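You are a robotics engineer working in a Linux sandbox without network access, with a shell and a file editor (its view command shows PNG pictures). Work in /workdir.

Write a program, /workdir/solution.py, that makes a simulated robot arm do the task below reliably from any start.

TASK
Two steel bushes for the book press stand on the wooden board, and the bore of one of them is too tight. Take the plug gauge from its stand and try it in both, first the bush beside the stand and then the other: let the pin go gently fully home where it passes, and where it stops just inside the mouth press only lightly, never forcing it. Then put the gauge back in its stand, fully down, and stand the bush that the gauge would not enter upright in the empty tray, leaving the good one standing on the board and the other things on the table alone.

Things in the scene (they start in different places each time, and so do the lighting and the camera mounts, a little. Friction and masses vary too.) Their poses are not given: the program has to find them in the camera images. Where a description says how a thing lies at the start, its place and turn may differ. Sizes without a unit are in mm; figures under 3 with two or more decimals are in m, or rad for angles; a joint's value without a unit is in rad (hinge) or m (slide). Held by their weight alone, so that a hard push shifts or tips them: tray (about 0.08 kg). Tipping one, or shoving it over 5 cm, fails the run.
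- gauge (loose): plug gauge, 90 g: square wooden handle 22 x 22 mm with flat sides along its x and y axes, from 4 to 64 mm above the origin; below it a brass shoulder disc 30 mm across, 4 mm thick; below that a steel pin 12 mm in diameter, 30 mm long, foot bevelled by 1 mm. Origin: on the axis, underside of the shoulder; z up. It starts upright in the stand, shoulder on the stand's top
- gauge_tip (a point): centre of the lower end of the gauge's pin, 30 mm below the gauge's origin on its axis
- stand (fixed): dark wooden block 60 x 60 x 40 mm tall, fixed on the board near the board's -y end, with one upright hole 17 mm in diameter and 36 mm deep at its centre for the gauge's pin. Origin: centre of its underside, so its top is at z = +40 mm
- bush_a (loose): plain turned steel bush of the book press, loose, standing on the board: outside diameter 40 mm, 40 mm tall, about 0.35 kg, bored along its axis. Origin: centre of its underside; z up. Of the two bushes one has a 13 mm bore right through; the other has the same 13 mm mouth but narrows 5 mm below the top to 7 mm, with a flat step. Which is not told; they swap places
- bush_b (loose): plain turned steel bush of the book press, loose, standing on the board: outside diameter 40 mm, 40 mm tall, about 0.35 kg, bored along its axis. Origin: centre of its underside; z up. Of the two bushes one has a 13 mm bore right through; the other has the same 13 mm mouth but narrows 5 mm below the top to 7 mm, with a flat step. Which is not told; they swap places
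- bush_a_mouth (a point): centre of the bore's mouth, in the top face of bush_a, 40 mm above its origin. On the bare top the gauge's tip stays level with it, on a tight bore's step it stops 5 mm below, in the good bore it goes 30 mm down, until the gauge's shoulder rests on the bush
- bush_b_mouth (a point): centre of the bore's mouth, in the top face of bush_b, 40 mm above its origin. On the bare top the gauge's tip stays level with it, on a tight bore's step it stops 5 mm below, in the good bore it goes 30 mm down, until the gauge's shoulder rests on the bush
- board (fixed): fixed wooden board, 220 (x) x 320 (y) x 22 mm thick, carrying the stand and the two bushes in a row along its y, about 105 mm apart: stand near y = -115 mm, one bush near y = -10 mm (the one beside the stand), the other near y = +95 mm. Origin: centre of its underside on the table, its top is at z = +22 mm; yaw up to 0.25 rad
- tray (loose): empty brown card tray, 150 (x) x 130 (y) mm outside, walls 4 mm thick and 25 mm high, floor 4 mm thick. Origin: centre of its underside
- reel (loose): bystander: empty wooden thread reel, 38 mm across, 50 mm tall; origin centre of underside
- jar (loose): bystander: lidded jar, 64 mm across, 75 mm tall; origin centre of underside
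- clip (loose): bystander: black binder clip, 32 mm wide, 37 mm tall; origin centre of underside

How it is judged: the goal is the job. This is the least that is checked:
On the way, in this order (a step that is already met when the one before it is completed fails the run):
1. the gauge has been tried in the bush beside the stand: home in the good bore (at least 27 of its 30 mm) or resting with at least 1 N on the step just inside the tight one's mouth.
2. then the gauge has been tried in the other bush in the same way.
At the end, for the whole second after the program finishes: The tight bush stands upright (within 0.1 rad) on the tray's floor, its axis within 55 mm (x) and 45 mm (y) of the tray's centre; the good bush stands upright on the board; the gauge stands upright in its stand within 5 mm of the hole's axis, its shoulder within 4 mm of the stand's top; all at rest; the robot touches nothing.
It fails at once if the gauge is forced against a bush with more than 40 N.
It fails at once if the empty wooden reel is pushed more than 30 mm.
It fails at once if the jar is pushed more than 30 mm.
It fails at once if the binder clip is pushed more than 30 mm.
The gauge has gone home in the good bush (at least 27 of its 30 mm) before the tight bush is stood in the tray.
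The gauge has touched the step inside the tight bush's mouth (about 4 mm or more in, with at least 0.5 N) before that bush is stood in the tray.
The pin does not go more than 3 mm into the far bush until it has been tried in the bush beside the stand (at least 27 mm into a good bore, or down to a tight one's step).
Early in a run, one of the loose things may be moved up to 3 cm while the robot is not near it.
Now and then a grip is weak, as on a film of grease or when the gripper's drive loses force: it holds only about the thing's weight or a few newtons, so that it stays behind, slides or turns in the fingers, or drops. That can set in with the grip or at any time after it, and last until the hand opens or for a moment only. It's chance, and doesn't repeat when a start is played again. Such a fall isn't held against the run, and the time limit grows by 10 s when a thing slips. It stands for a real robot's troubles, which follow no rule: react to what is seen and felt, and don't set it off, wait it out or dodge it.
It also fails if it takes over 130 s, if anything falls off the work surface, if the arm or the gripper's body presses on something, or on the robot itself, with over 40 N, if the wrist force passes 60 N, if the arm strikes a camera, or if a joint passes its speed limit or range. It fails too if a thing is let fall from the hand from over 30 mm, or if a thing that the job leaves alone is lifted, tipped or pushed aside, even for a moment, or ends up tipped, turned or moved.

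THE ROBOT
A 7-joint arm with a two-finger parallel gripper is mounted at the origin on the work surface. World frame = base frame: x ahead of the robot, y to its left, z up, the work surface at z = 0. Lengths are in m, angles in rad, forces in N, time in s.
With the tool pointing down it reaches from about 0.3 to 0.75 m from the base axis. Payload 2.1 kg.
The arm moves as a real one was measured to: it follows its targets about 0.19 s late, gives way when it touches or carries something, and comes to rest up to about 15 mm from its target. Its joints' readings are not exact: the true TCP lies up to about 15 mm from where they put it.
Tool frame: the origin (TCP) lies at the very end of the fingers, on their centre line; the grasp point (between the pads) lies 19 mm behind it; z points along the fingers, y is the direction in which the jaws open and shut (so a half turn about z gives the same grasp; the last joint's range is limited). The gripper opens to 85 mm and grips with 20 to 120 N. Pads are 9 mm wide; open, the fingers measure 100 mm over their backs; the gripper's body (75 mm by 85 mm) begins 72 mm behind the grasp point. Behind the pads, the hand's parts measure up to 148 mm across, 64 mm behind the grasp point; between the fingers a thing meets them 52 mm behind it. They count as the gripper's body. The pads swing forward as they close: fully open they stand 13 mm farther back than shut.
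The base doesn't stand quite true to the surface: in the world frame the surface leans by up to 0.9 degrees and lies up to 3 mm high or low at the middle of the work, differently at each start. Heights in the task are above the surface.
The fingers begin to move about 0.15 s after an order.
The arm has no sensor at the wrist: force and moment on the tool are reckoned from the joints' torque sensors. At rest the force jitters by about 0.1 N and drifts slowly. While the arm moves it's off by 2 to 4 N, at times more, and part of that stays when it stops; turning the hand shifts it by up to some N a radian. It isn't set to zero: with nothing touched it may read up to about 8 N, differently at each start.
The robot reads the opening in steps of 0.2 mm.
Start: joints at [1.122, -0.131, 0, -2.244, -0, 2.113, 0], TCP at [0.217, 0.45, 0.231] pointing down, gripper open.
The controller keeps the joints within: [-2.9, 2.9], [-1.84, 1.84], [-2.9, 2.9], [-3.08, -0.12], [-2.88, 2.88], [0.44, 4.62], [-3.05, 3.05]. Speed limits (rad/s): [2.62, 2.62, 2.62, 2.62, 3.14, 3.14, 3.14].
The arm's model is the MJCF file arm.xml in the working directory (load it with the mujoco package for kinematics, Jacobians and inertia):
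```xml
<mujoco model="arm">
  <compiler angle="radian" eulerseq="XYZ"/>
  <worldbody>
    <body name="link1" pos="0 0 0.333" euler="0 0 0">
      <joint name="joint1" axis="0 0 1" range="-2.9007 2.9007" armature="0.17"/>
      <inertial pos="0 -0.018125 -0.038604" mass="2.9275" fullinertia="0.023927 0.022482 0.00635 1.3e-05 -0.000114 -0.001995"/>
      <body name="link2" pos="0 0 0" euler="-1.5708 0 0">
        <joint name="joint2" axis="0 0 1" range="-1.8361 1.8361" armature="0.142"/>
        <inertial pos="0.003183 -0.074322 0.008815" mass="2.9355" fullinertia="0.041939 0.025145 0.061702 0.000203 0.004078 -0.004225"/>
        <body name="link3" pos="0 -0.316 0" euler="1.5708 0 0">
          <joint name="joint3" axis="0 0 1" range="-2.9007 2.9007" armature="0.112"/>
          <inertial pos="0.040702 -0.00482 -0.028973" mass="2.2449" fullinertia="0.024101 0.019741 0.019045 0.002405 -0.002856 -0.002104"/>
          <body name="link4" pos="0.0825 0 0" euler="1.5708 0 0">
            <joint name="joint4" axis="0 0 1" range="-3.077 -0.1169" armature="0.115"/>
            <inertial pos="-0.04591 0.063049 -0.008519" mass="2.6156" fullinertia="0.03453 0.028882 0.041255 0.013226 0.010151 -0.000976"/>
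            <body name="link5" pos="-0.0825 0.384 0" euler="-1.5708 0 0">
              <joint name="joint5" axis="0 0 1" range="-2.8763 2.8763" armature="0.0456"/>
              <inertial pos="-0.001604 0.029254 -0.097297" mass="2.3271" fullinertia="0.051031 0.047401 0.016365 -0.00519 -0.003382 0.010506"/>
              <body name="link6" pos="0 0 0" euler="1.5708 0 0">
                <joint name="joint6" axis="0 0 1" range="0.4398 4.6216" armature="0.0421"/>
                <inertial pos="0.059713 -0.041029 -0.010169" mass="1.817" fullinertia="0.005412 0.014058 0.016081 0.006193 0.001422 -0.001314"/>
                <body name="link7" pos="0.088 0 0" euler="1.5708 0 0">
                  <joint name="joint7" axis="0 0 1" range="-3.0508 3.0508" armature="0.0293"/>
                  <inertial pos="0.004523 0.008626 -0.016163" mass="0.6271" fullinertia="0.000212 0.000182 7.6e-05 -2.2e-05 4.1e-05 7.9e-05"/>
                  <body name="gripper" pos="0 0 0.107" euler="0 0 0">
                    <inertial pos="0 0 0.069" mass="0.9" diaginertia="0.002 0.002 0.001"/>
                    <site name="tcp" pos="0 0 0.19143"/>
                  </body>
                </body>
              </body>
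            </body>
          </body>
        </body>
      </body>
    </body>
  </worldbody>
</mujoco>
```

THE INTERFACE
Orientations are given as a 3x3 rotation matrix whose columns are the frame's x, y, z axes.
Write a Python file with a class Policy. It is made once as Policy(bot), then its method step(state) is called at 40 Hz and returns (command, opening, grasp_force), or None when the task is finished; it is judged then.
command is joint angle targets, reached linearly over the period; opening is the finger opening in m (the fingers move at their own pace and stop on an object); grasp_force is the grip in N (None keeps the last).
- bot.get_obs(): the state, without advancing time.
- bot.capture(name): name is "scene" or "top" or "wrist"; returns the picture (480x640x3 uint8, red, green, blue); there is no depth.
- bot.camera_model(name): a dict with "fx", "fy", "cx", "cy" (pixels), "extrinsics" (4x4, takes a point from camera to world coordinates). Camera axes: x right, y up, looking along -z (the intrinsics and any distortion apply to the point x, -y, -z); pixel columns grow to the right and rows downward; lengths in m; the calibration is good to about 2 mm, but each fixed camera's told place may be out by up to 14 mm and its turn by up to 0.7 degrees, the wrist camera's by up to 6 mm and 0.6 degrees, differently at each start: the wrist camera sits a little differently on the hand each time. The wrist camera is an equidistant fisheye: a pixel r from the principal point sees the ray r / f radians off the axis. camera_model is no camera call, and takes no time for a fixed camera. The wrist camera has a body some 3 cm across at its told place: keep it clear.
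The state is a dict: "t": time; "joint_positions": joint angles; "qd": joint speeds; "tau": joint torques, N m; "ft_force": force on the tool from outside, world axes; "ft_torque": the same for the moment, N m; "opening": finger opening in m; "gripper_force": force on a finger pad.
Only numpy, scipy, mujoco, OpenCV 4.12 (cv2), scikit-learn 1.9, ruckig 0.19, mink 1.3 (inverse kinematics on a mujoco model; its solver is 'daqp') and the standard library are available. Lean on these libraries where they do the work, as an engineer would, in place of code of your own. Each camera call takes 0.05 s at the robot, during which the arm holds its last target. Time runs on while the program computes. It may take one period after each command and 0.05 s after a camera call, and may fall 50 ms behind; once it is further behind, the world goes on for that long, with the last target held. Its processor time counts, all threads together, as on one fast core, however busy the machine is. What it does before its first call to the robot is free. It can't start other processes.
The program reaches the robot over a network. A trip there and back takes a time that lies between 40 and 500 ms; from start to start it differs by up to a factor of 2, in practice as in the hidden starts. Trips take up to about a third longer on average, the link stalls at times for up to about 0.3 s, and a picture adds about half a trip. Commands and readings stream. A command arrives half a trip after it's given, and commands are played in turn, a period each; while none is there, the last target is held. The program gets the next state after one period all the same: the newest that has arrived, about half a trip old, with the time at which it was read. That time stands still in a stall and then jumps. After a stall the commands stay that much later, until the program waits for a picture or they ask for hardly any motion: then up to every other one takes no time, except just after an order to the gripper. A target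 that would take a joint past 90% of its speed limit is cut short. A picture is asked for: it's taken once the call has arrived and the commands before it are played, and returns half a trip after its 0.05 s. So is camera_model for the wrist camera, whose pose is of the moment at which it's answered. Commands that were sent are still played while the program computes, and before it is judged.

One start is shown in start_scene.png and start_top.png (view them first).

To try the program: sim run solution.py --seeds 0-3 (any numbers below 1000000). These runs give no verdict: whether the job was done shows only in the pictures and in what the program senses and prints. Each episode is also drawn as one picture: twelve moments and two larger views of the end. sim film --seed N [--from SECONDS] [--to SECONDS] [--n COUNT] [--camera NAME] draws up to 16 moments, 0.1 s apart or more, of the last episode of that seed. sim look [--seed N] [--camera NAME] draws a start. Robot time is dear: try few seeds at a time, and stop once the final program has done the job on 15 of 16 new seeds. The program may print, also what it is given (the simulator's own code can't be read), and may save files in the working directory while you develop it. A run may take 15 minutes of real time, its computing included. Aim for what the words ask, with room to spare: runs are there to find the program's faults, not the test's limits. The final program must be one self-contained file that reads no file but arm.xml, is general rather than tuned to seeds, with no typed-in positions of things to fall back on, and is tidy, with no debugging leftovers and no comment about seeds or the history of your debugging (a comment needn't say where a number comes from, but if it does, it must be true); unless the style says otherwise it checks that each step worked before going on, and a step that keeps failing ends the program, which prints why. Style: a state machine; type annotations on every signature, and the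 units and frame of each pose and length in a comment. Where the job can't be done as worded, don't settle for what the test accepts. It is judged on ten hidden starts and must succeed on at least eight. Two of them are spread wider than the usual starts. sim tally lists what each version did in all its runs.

View /workdir/start_scene.png

View /workdir/start_top.png

```bash
cd /workdir; ls -la; sim --help; sim run --help; sim look --help; sim film --help; nproc; python -V
```

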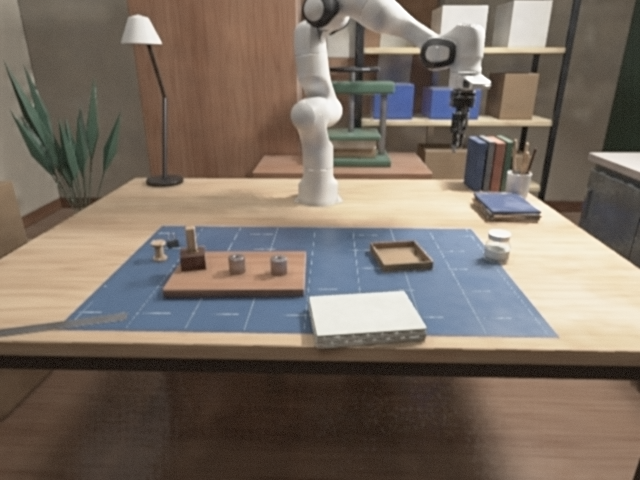

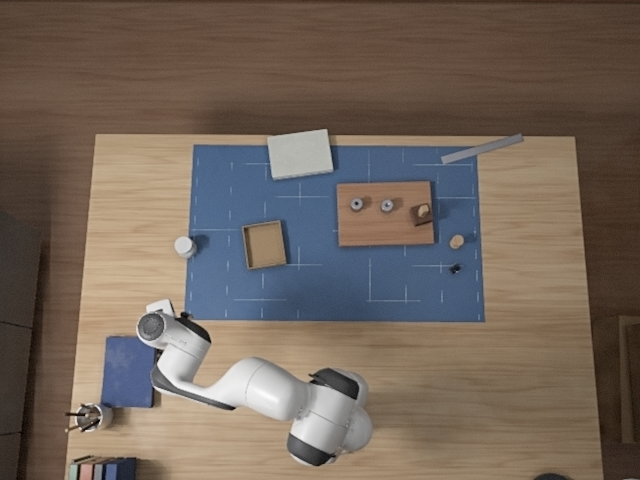

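```text
total 768
drwxr-xr-x  3 agent agent   4096 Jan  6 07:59 .
drwxr-xr-x 23 root  root    4096 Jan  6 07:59 ..
-rw-r--r--  1 agent agent   2519 Jan  1  1970 arm.xml
drwxr-xr-x  2 agent agent   4096 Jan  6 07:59 pics
-rw-r--r--  1 agent agent 395717 Jan  1  1970 start_scene.png
-rw-r--r--  1 agent agent 372366 Jan  1  1970 start_top.png
usage: sim [-h] {run,look,film,tally} ...

positional arguments:
  {run,look,film,tally}

options:
  -h, --help            show this help message and exit
usage: sim run [-h] [--seeds SEEDS] [--film] program

positional arguments:
  program

options:
  -h, --help     show this help message and exit
  --seeds SEEDS
  --film
usage: sim look [-h] [--seed SEED] [--camera CAMERA]

options:
  -h, --help       show this help message and exit
  --seed SEED
  --camera CAMERA
usage: sim film [-h] [--seed SEED] [--from START] [--to STOP] [--n N]
                [--camera CAMERA]

options:
  -h, --help       show this help message and exit
  --seed SEED
  --from START
  --to STOP
  --n N
  --camera CAMERA
4
Python 3.13.15
```

```bash
cd /workdir; for s in 0 1 2 3 4 5 6 7; do sim look --seed $s --camera top; done; sim look --seed 0 --camera wrist; sim look --seed 1; ls -la pics; sim tally
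```

```text
picture: /workdir/pics/look_1.png
picture: /workdir/pics/look_2.png
picture: /workdir/pics/look_3.png
picture: /workdir/pics/look_4.png
picture: /workdir/pics/look_5.png
picture: /workdir/pics/look_6.png
picture: /workdir/pics/look_7.png
picture: /workdir/pics/look_8.png
picture: /workdir/pics/look_9.png
picture: /workdir/pics/look_10.png
total 3764
drwxr-xr-x 2 agent agent   4096 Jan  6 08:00 .
drwxr-xr-x 3 agent agent   4096 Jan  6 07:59 ..
-rw-r--r-- 1 agent agent 375625 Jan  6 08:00 look_1.png
-rw-r--r-- 1 agent agent 383726 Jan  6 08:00 look_10.png
-rw-r--r-- 1 agent agent 375154 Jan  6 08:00 look_2.png
-rw-r--r-- 1 agent agent 386822 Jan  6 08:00 look_3.png
-rw-r--r-- 1 agent agent 381706 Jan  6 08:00 look_4.png
-rw-r--r-- 1 agent agent 378271 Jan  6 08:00 look_5.png
-rw-r--r-- 1 agent agent 374664 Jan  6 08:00 look_6.png
-rw-r--r-- 1 agent agent 374492 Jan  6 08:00 look_7.png
-rw-r--r-- 1 agent agent 384925 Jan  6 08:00 look_8.png
-rw-r--r-- 1 agent agent 411808 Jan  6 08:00 look_9.png
no runs yet
```

```bash
cd /workdir; python -c "
import cv2,numpy as np
ims=[cv2.resize(cv2.imread(f'pics/look_{i}.png')[100:360,140:540],None,fx=1.6,fy=1.6,interpolation=cv2.INTER_CUBIC) for i in range(1,9)]
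cv2.imwrite('m.png',np.vstack([np.hstack(ims[i:i+2]) for i in range(0,8,2)]))"
```

View /workdir/m.png

View /workdir/pics/look_9.png

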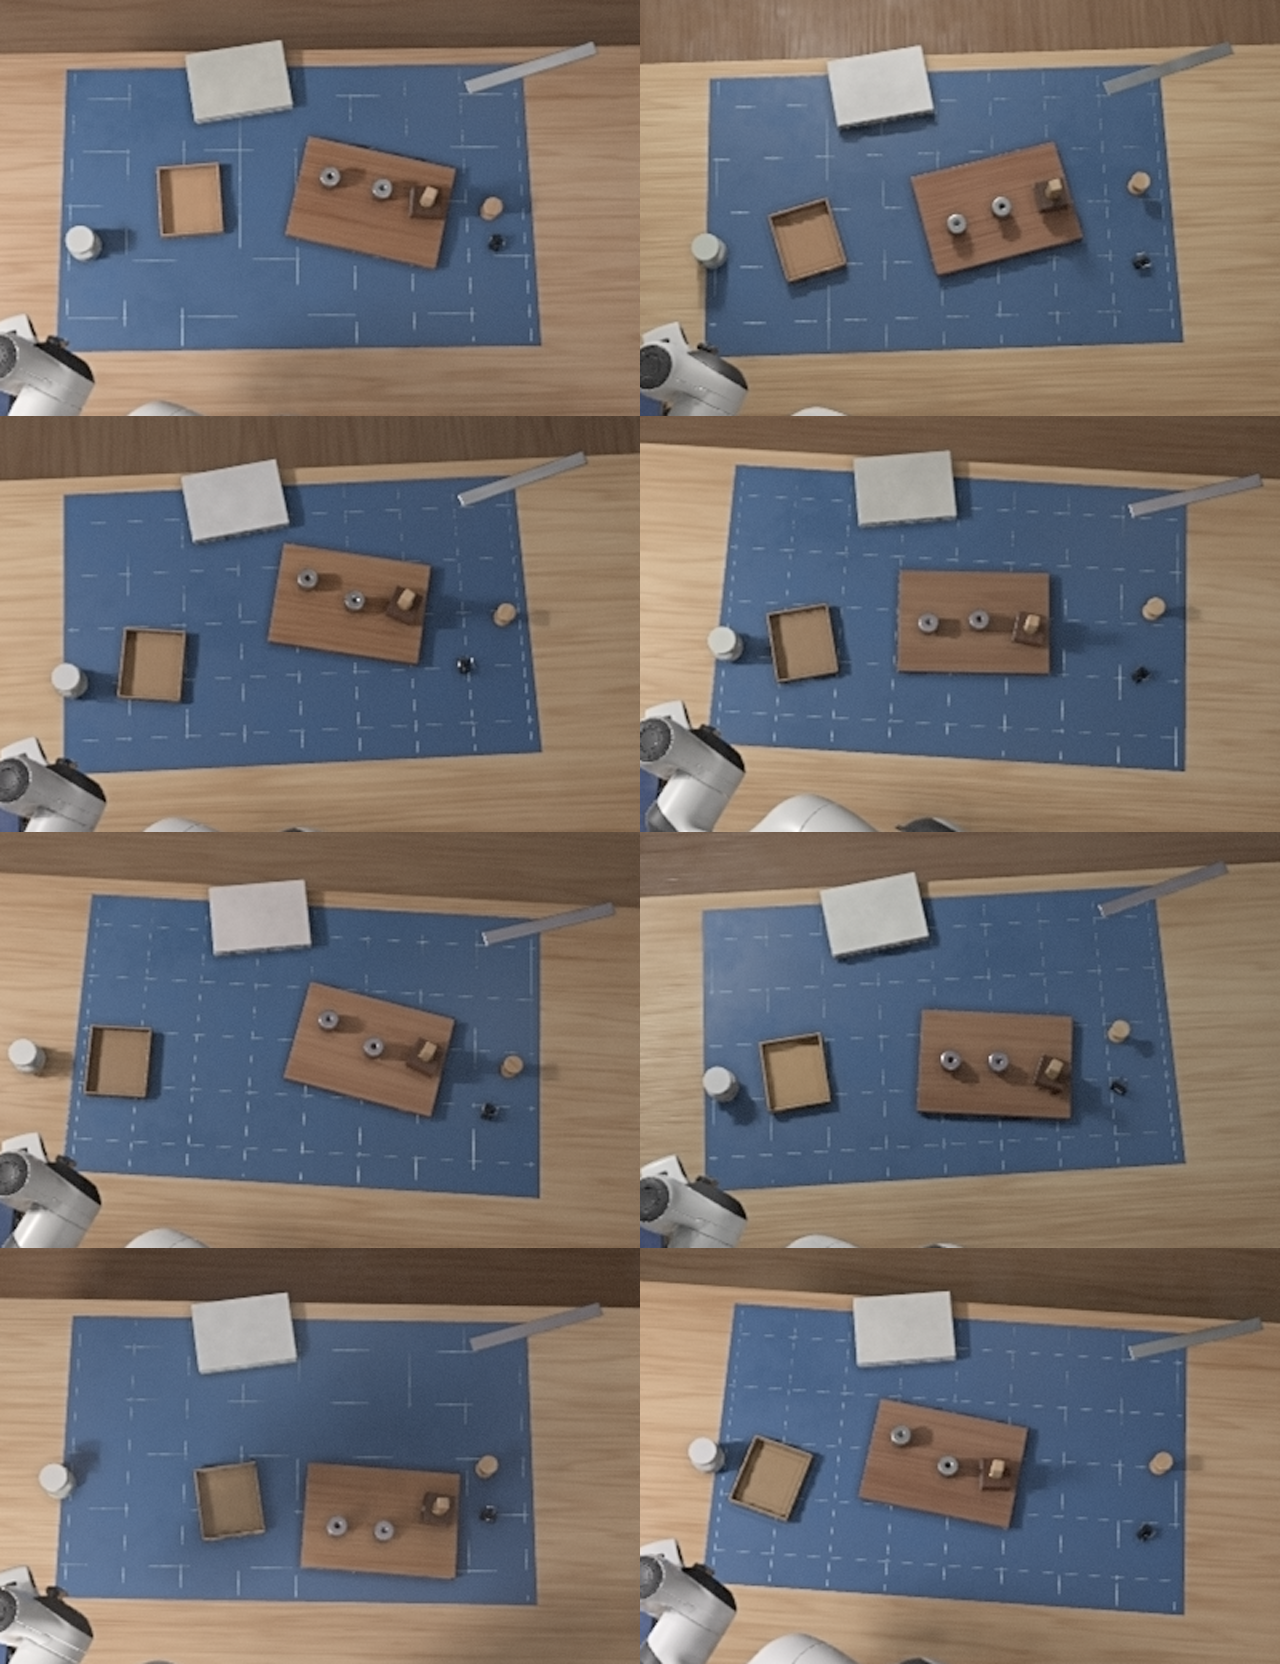

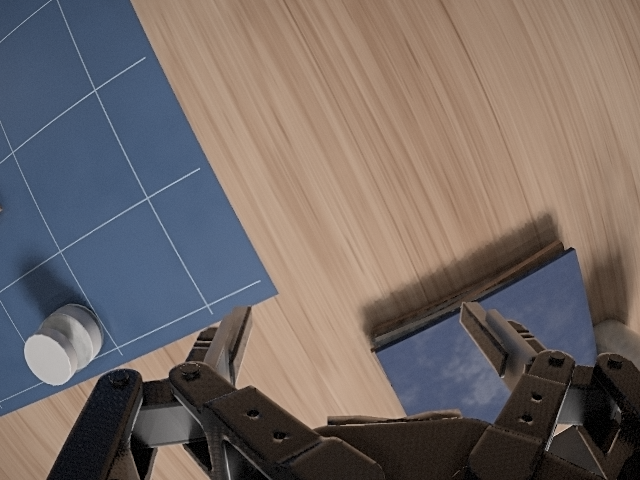

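```bash
mkdir -p /workdir/dev /workdir/data; cd /workdir; cat > dev/ex0.py <<'E'
import numpy as np, pickle, cv2
class Policy:
    def __init__(s,bot):
        s.bot=bot; s.n=0
    def step(s,st):
        s.n+=1
        if s.n==1:
            np.set_printoptions(precision=4,suppress=True)
            print(st)
            d={}
            for c in ('top','scene','wrist'):
                d[c]=(s.bot.capture(c),s.bot.camera_model(c)); print(c,d[c][1], s.bot.get_obs()['t'])
            d['st']=st
            import time
            pickle.dump(d,open('/workdir/data/s%d.pkl'%(abs(hash(float(d['top'][1]['extrinsics'][0][3])))%100000),'wb'))
        if s.n>2: return None
        return st['joint_positions'],0.085,40
E
sim run dev/ex0.py --seeds 0-1; ls data
```

```text
seed 0: ran (3.6 s)
  peaks (forces smoothed over 0.04 s; joint_speed as a share of its limit): {'wrist_N': 0.05, 'joint_speed': 0.0}
  printed:
    {'t': 0.0, 'joint_positions': array([ 1.122 , -0.132 , -0.0004, -2.2434, -0.    ,  2.1125,  0.    ]), 'qd': array([-0.0018, -0.0006, -0.0015,  0.    ,  0.0007,  0.0028,  0.0001]), 'tau': array([  0.3429, -27.5081,   0.2889,  23.1327,   0.8483,   2.0498,
            -0.0928]), 'ft_force': array([ 1.4222,  1.2751, -2.0428]), 'ft_torque': array([ 0.1503, -0.3223, -0.0973]), 'gripper_force': 0.0, 'opening': 0.085428}
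    top {'fx': 638.9222133309748, 'fy': 638.9222133309748, 'cx': 318.9814452248829, 'cy': 244.84702357442956, 'extrinsics': array([[-0.0223,  0.9756, -0.2183,  0.0706],
           [-0.9997, -0.0243, -0.006 ,  0.008 ],
           [-0.0112,  0.2181,  0.9759,  2.1132],
           [ 0.    ,  0.    ,  0.    ,  1.    ]])} 0.4
    scene {'fx': 459.4362304603881, 'fy': 459.4362304603881, 'cx': 318.5435334556114, 'cy': 239.1902264304887, 'extrinsics': array([[-0.0072, -0.3763,  0.9265,  1.6632],
           [ 0.9998, -0.0213, -0.0009,  0.0372],
           [ 0.0201,  0.9262,  0.3764,  0.5408],
           [ 0.    ,  0.    ,  0.    ,  1.    ]])} 0.9917
    wrist {'fx': 430.8450674720209, 'fy': 430.8450674720209, 'cx': 314.6091405928814, 'cy': 236.05926176556136, 'extrinsics': array([[-0.9009, -0.4209, -0.1055,  0.2009],
           [ 0.4339, -0.8736, -0.2204,  0.3826],
           [ 0.0007, -0.2444,  0.9697,  0.4031],
           [ 0.    ,  0.    ,  0.    ,  1.    ]])} 1.9
seed 1: ran (3.96 s)
  peaks (forces smoothed over 0.04 s; joint_speed as a share of its limit): {'wrist_N': 0.04, 'joint_speed': 0.0}
  printed:
    {'t': 0.0, 'joint_positions': array([ 1.122 , -0.132 , -0.0004, -2.2434,  0.    ,  2.1126, -0.    ]), 'qd': array([-0.0017, -0.0002,  0.0021,  0.002 ,  0.0011,  0.002 ,  0.0007]), 'tau': array([  0.2035, -26.3692,   0.1735,  23.9149,   0.7115,   2.7635,
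            -0.1133]), 'ft_force': array([-0.213 , -2.2554, -0.5548]), 'ft_torque': array([-0.0917,  0.0308, -0.1118]), 'gripper_force': 0.0, 'opening': 0.085428}
    top {'fx': 638.9222133309748, 'fy': 638.9222133309748, 'cx': 318.9814452248829, 'cy': 244.84702357442956, 'extrinsics': array([[-0.0303,  0.977 , -0.2109,  0.0691],
           [-0.9994, -0.0326, -0.0071,  0.041 ],
           [-0.0138,  0.2106,  0.9775,  2.1309],
           [ 0.    ,  0.    ,  0.    ,  1.    ]])} 0.4417
    scene {'fx': 459.4362304603881, 'fy': 459.4362304603881, 'cx': 318.5435334556114, 'cy': 239.1902264304887, 'extrinsics': array([[ 0.0134, -0.3482,  0.9373,  1.6753],
           [ 0.9998, -0.0059, -0.0164,  0.023 ],
           [ 0.0112,  0.9374,  0.3481,  0.4779],
           [ 0.    ,  0.    ,  0.    ,  1.    ]])} 1.1167
    wrist {'fx': 430.8450674720209, 'fy': 430.8450674720209, 'cx': 314.6091405928814, 'cy': 236.05926176556136, 'extrinsics': array([[-0.901 , -0.4209, -0.1055,  0.2009],
           [ 0.4339, -0.8736, -0.2204,  0.3826],
           [ 0.0007, -0.2444,  0.9697,  0.4031],
           [ 0.    ,  0.    ,  0.    ,  1.    ]])} 2.2167
seed 0 drawn, picture: /workdir/pics/film_2_0.png
seed 1 drawn, picture: /workdir/pics/film_2_1.png
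2 run
s72736.pkl
s79264.pkl
```

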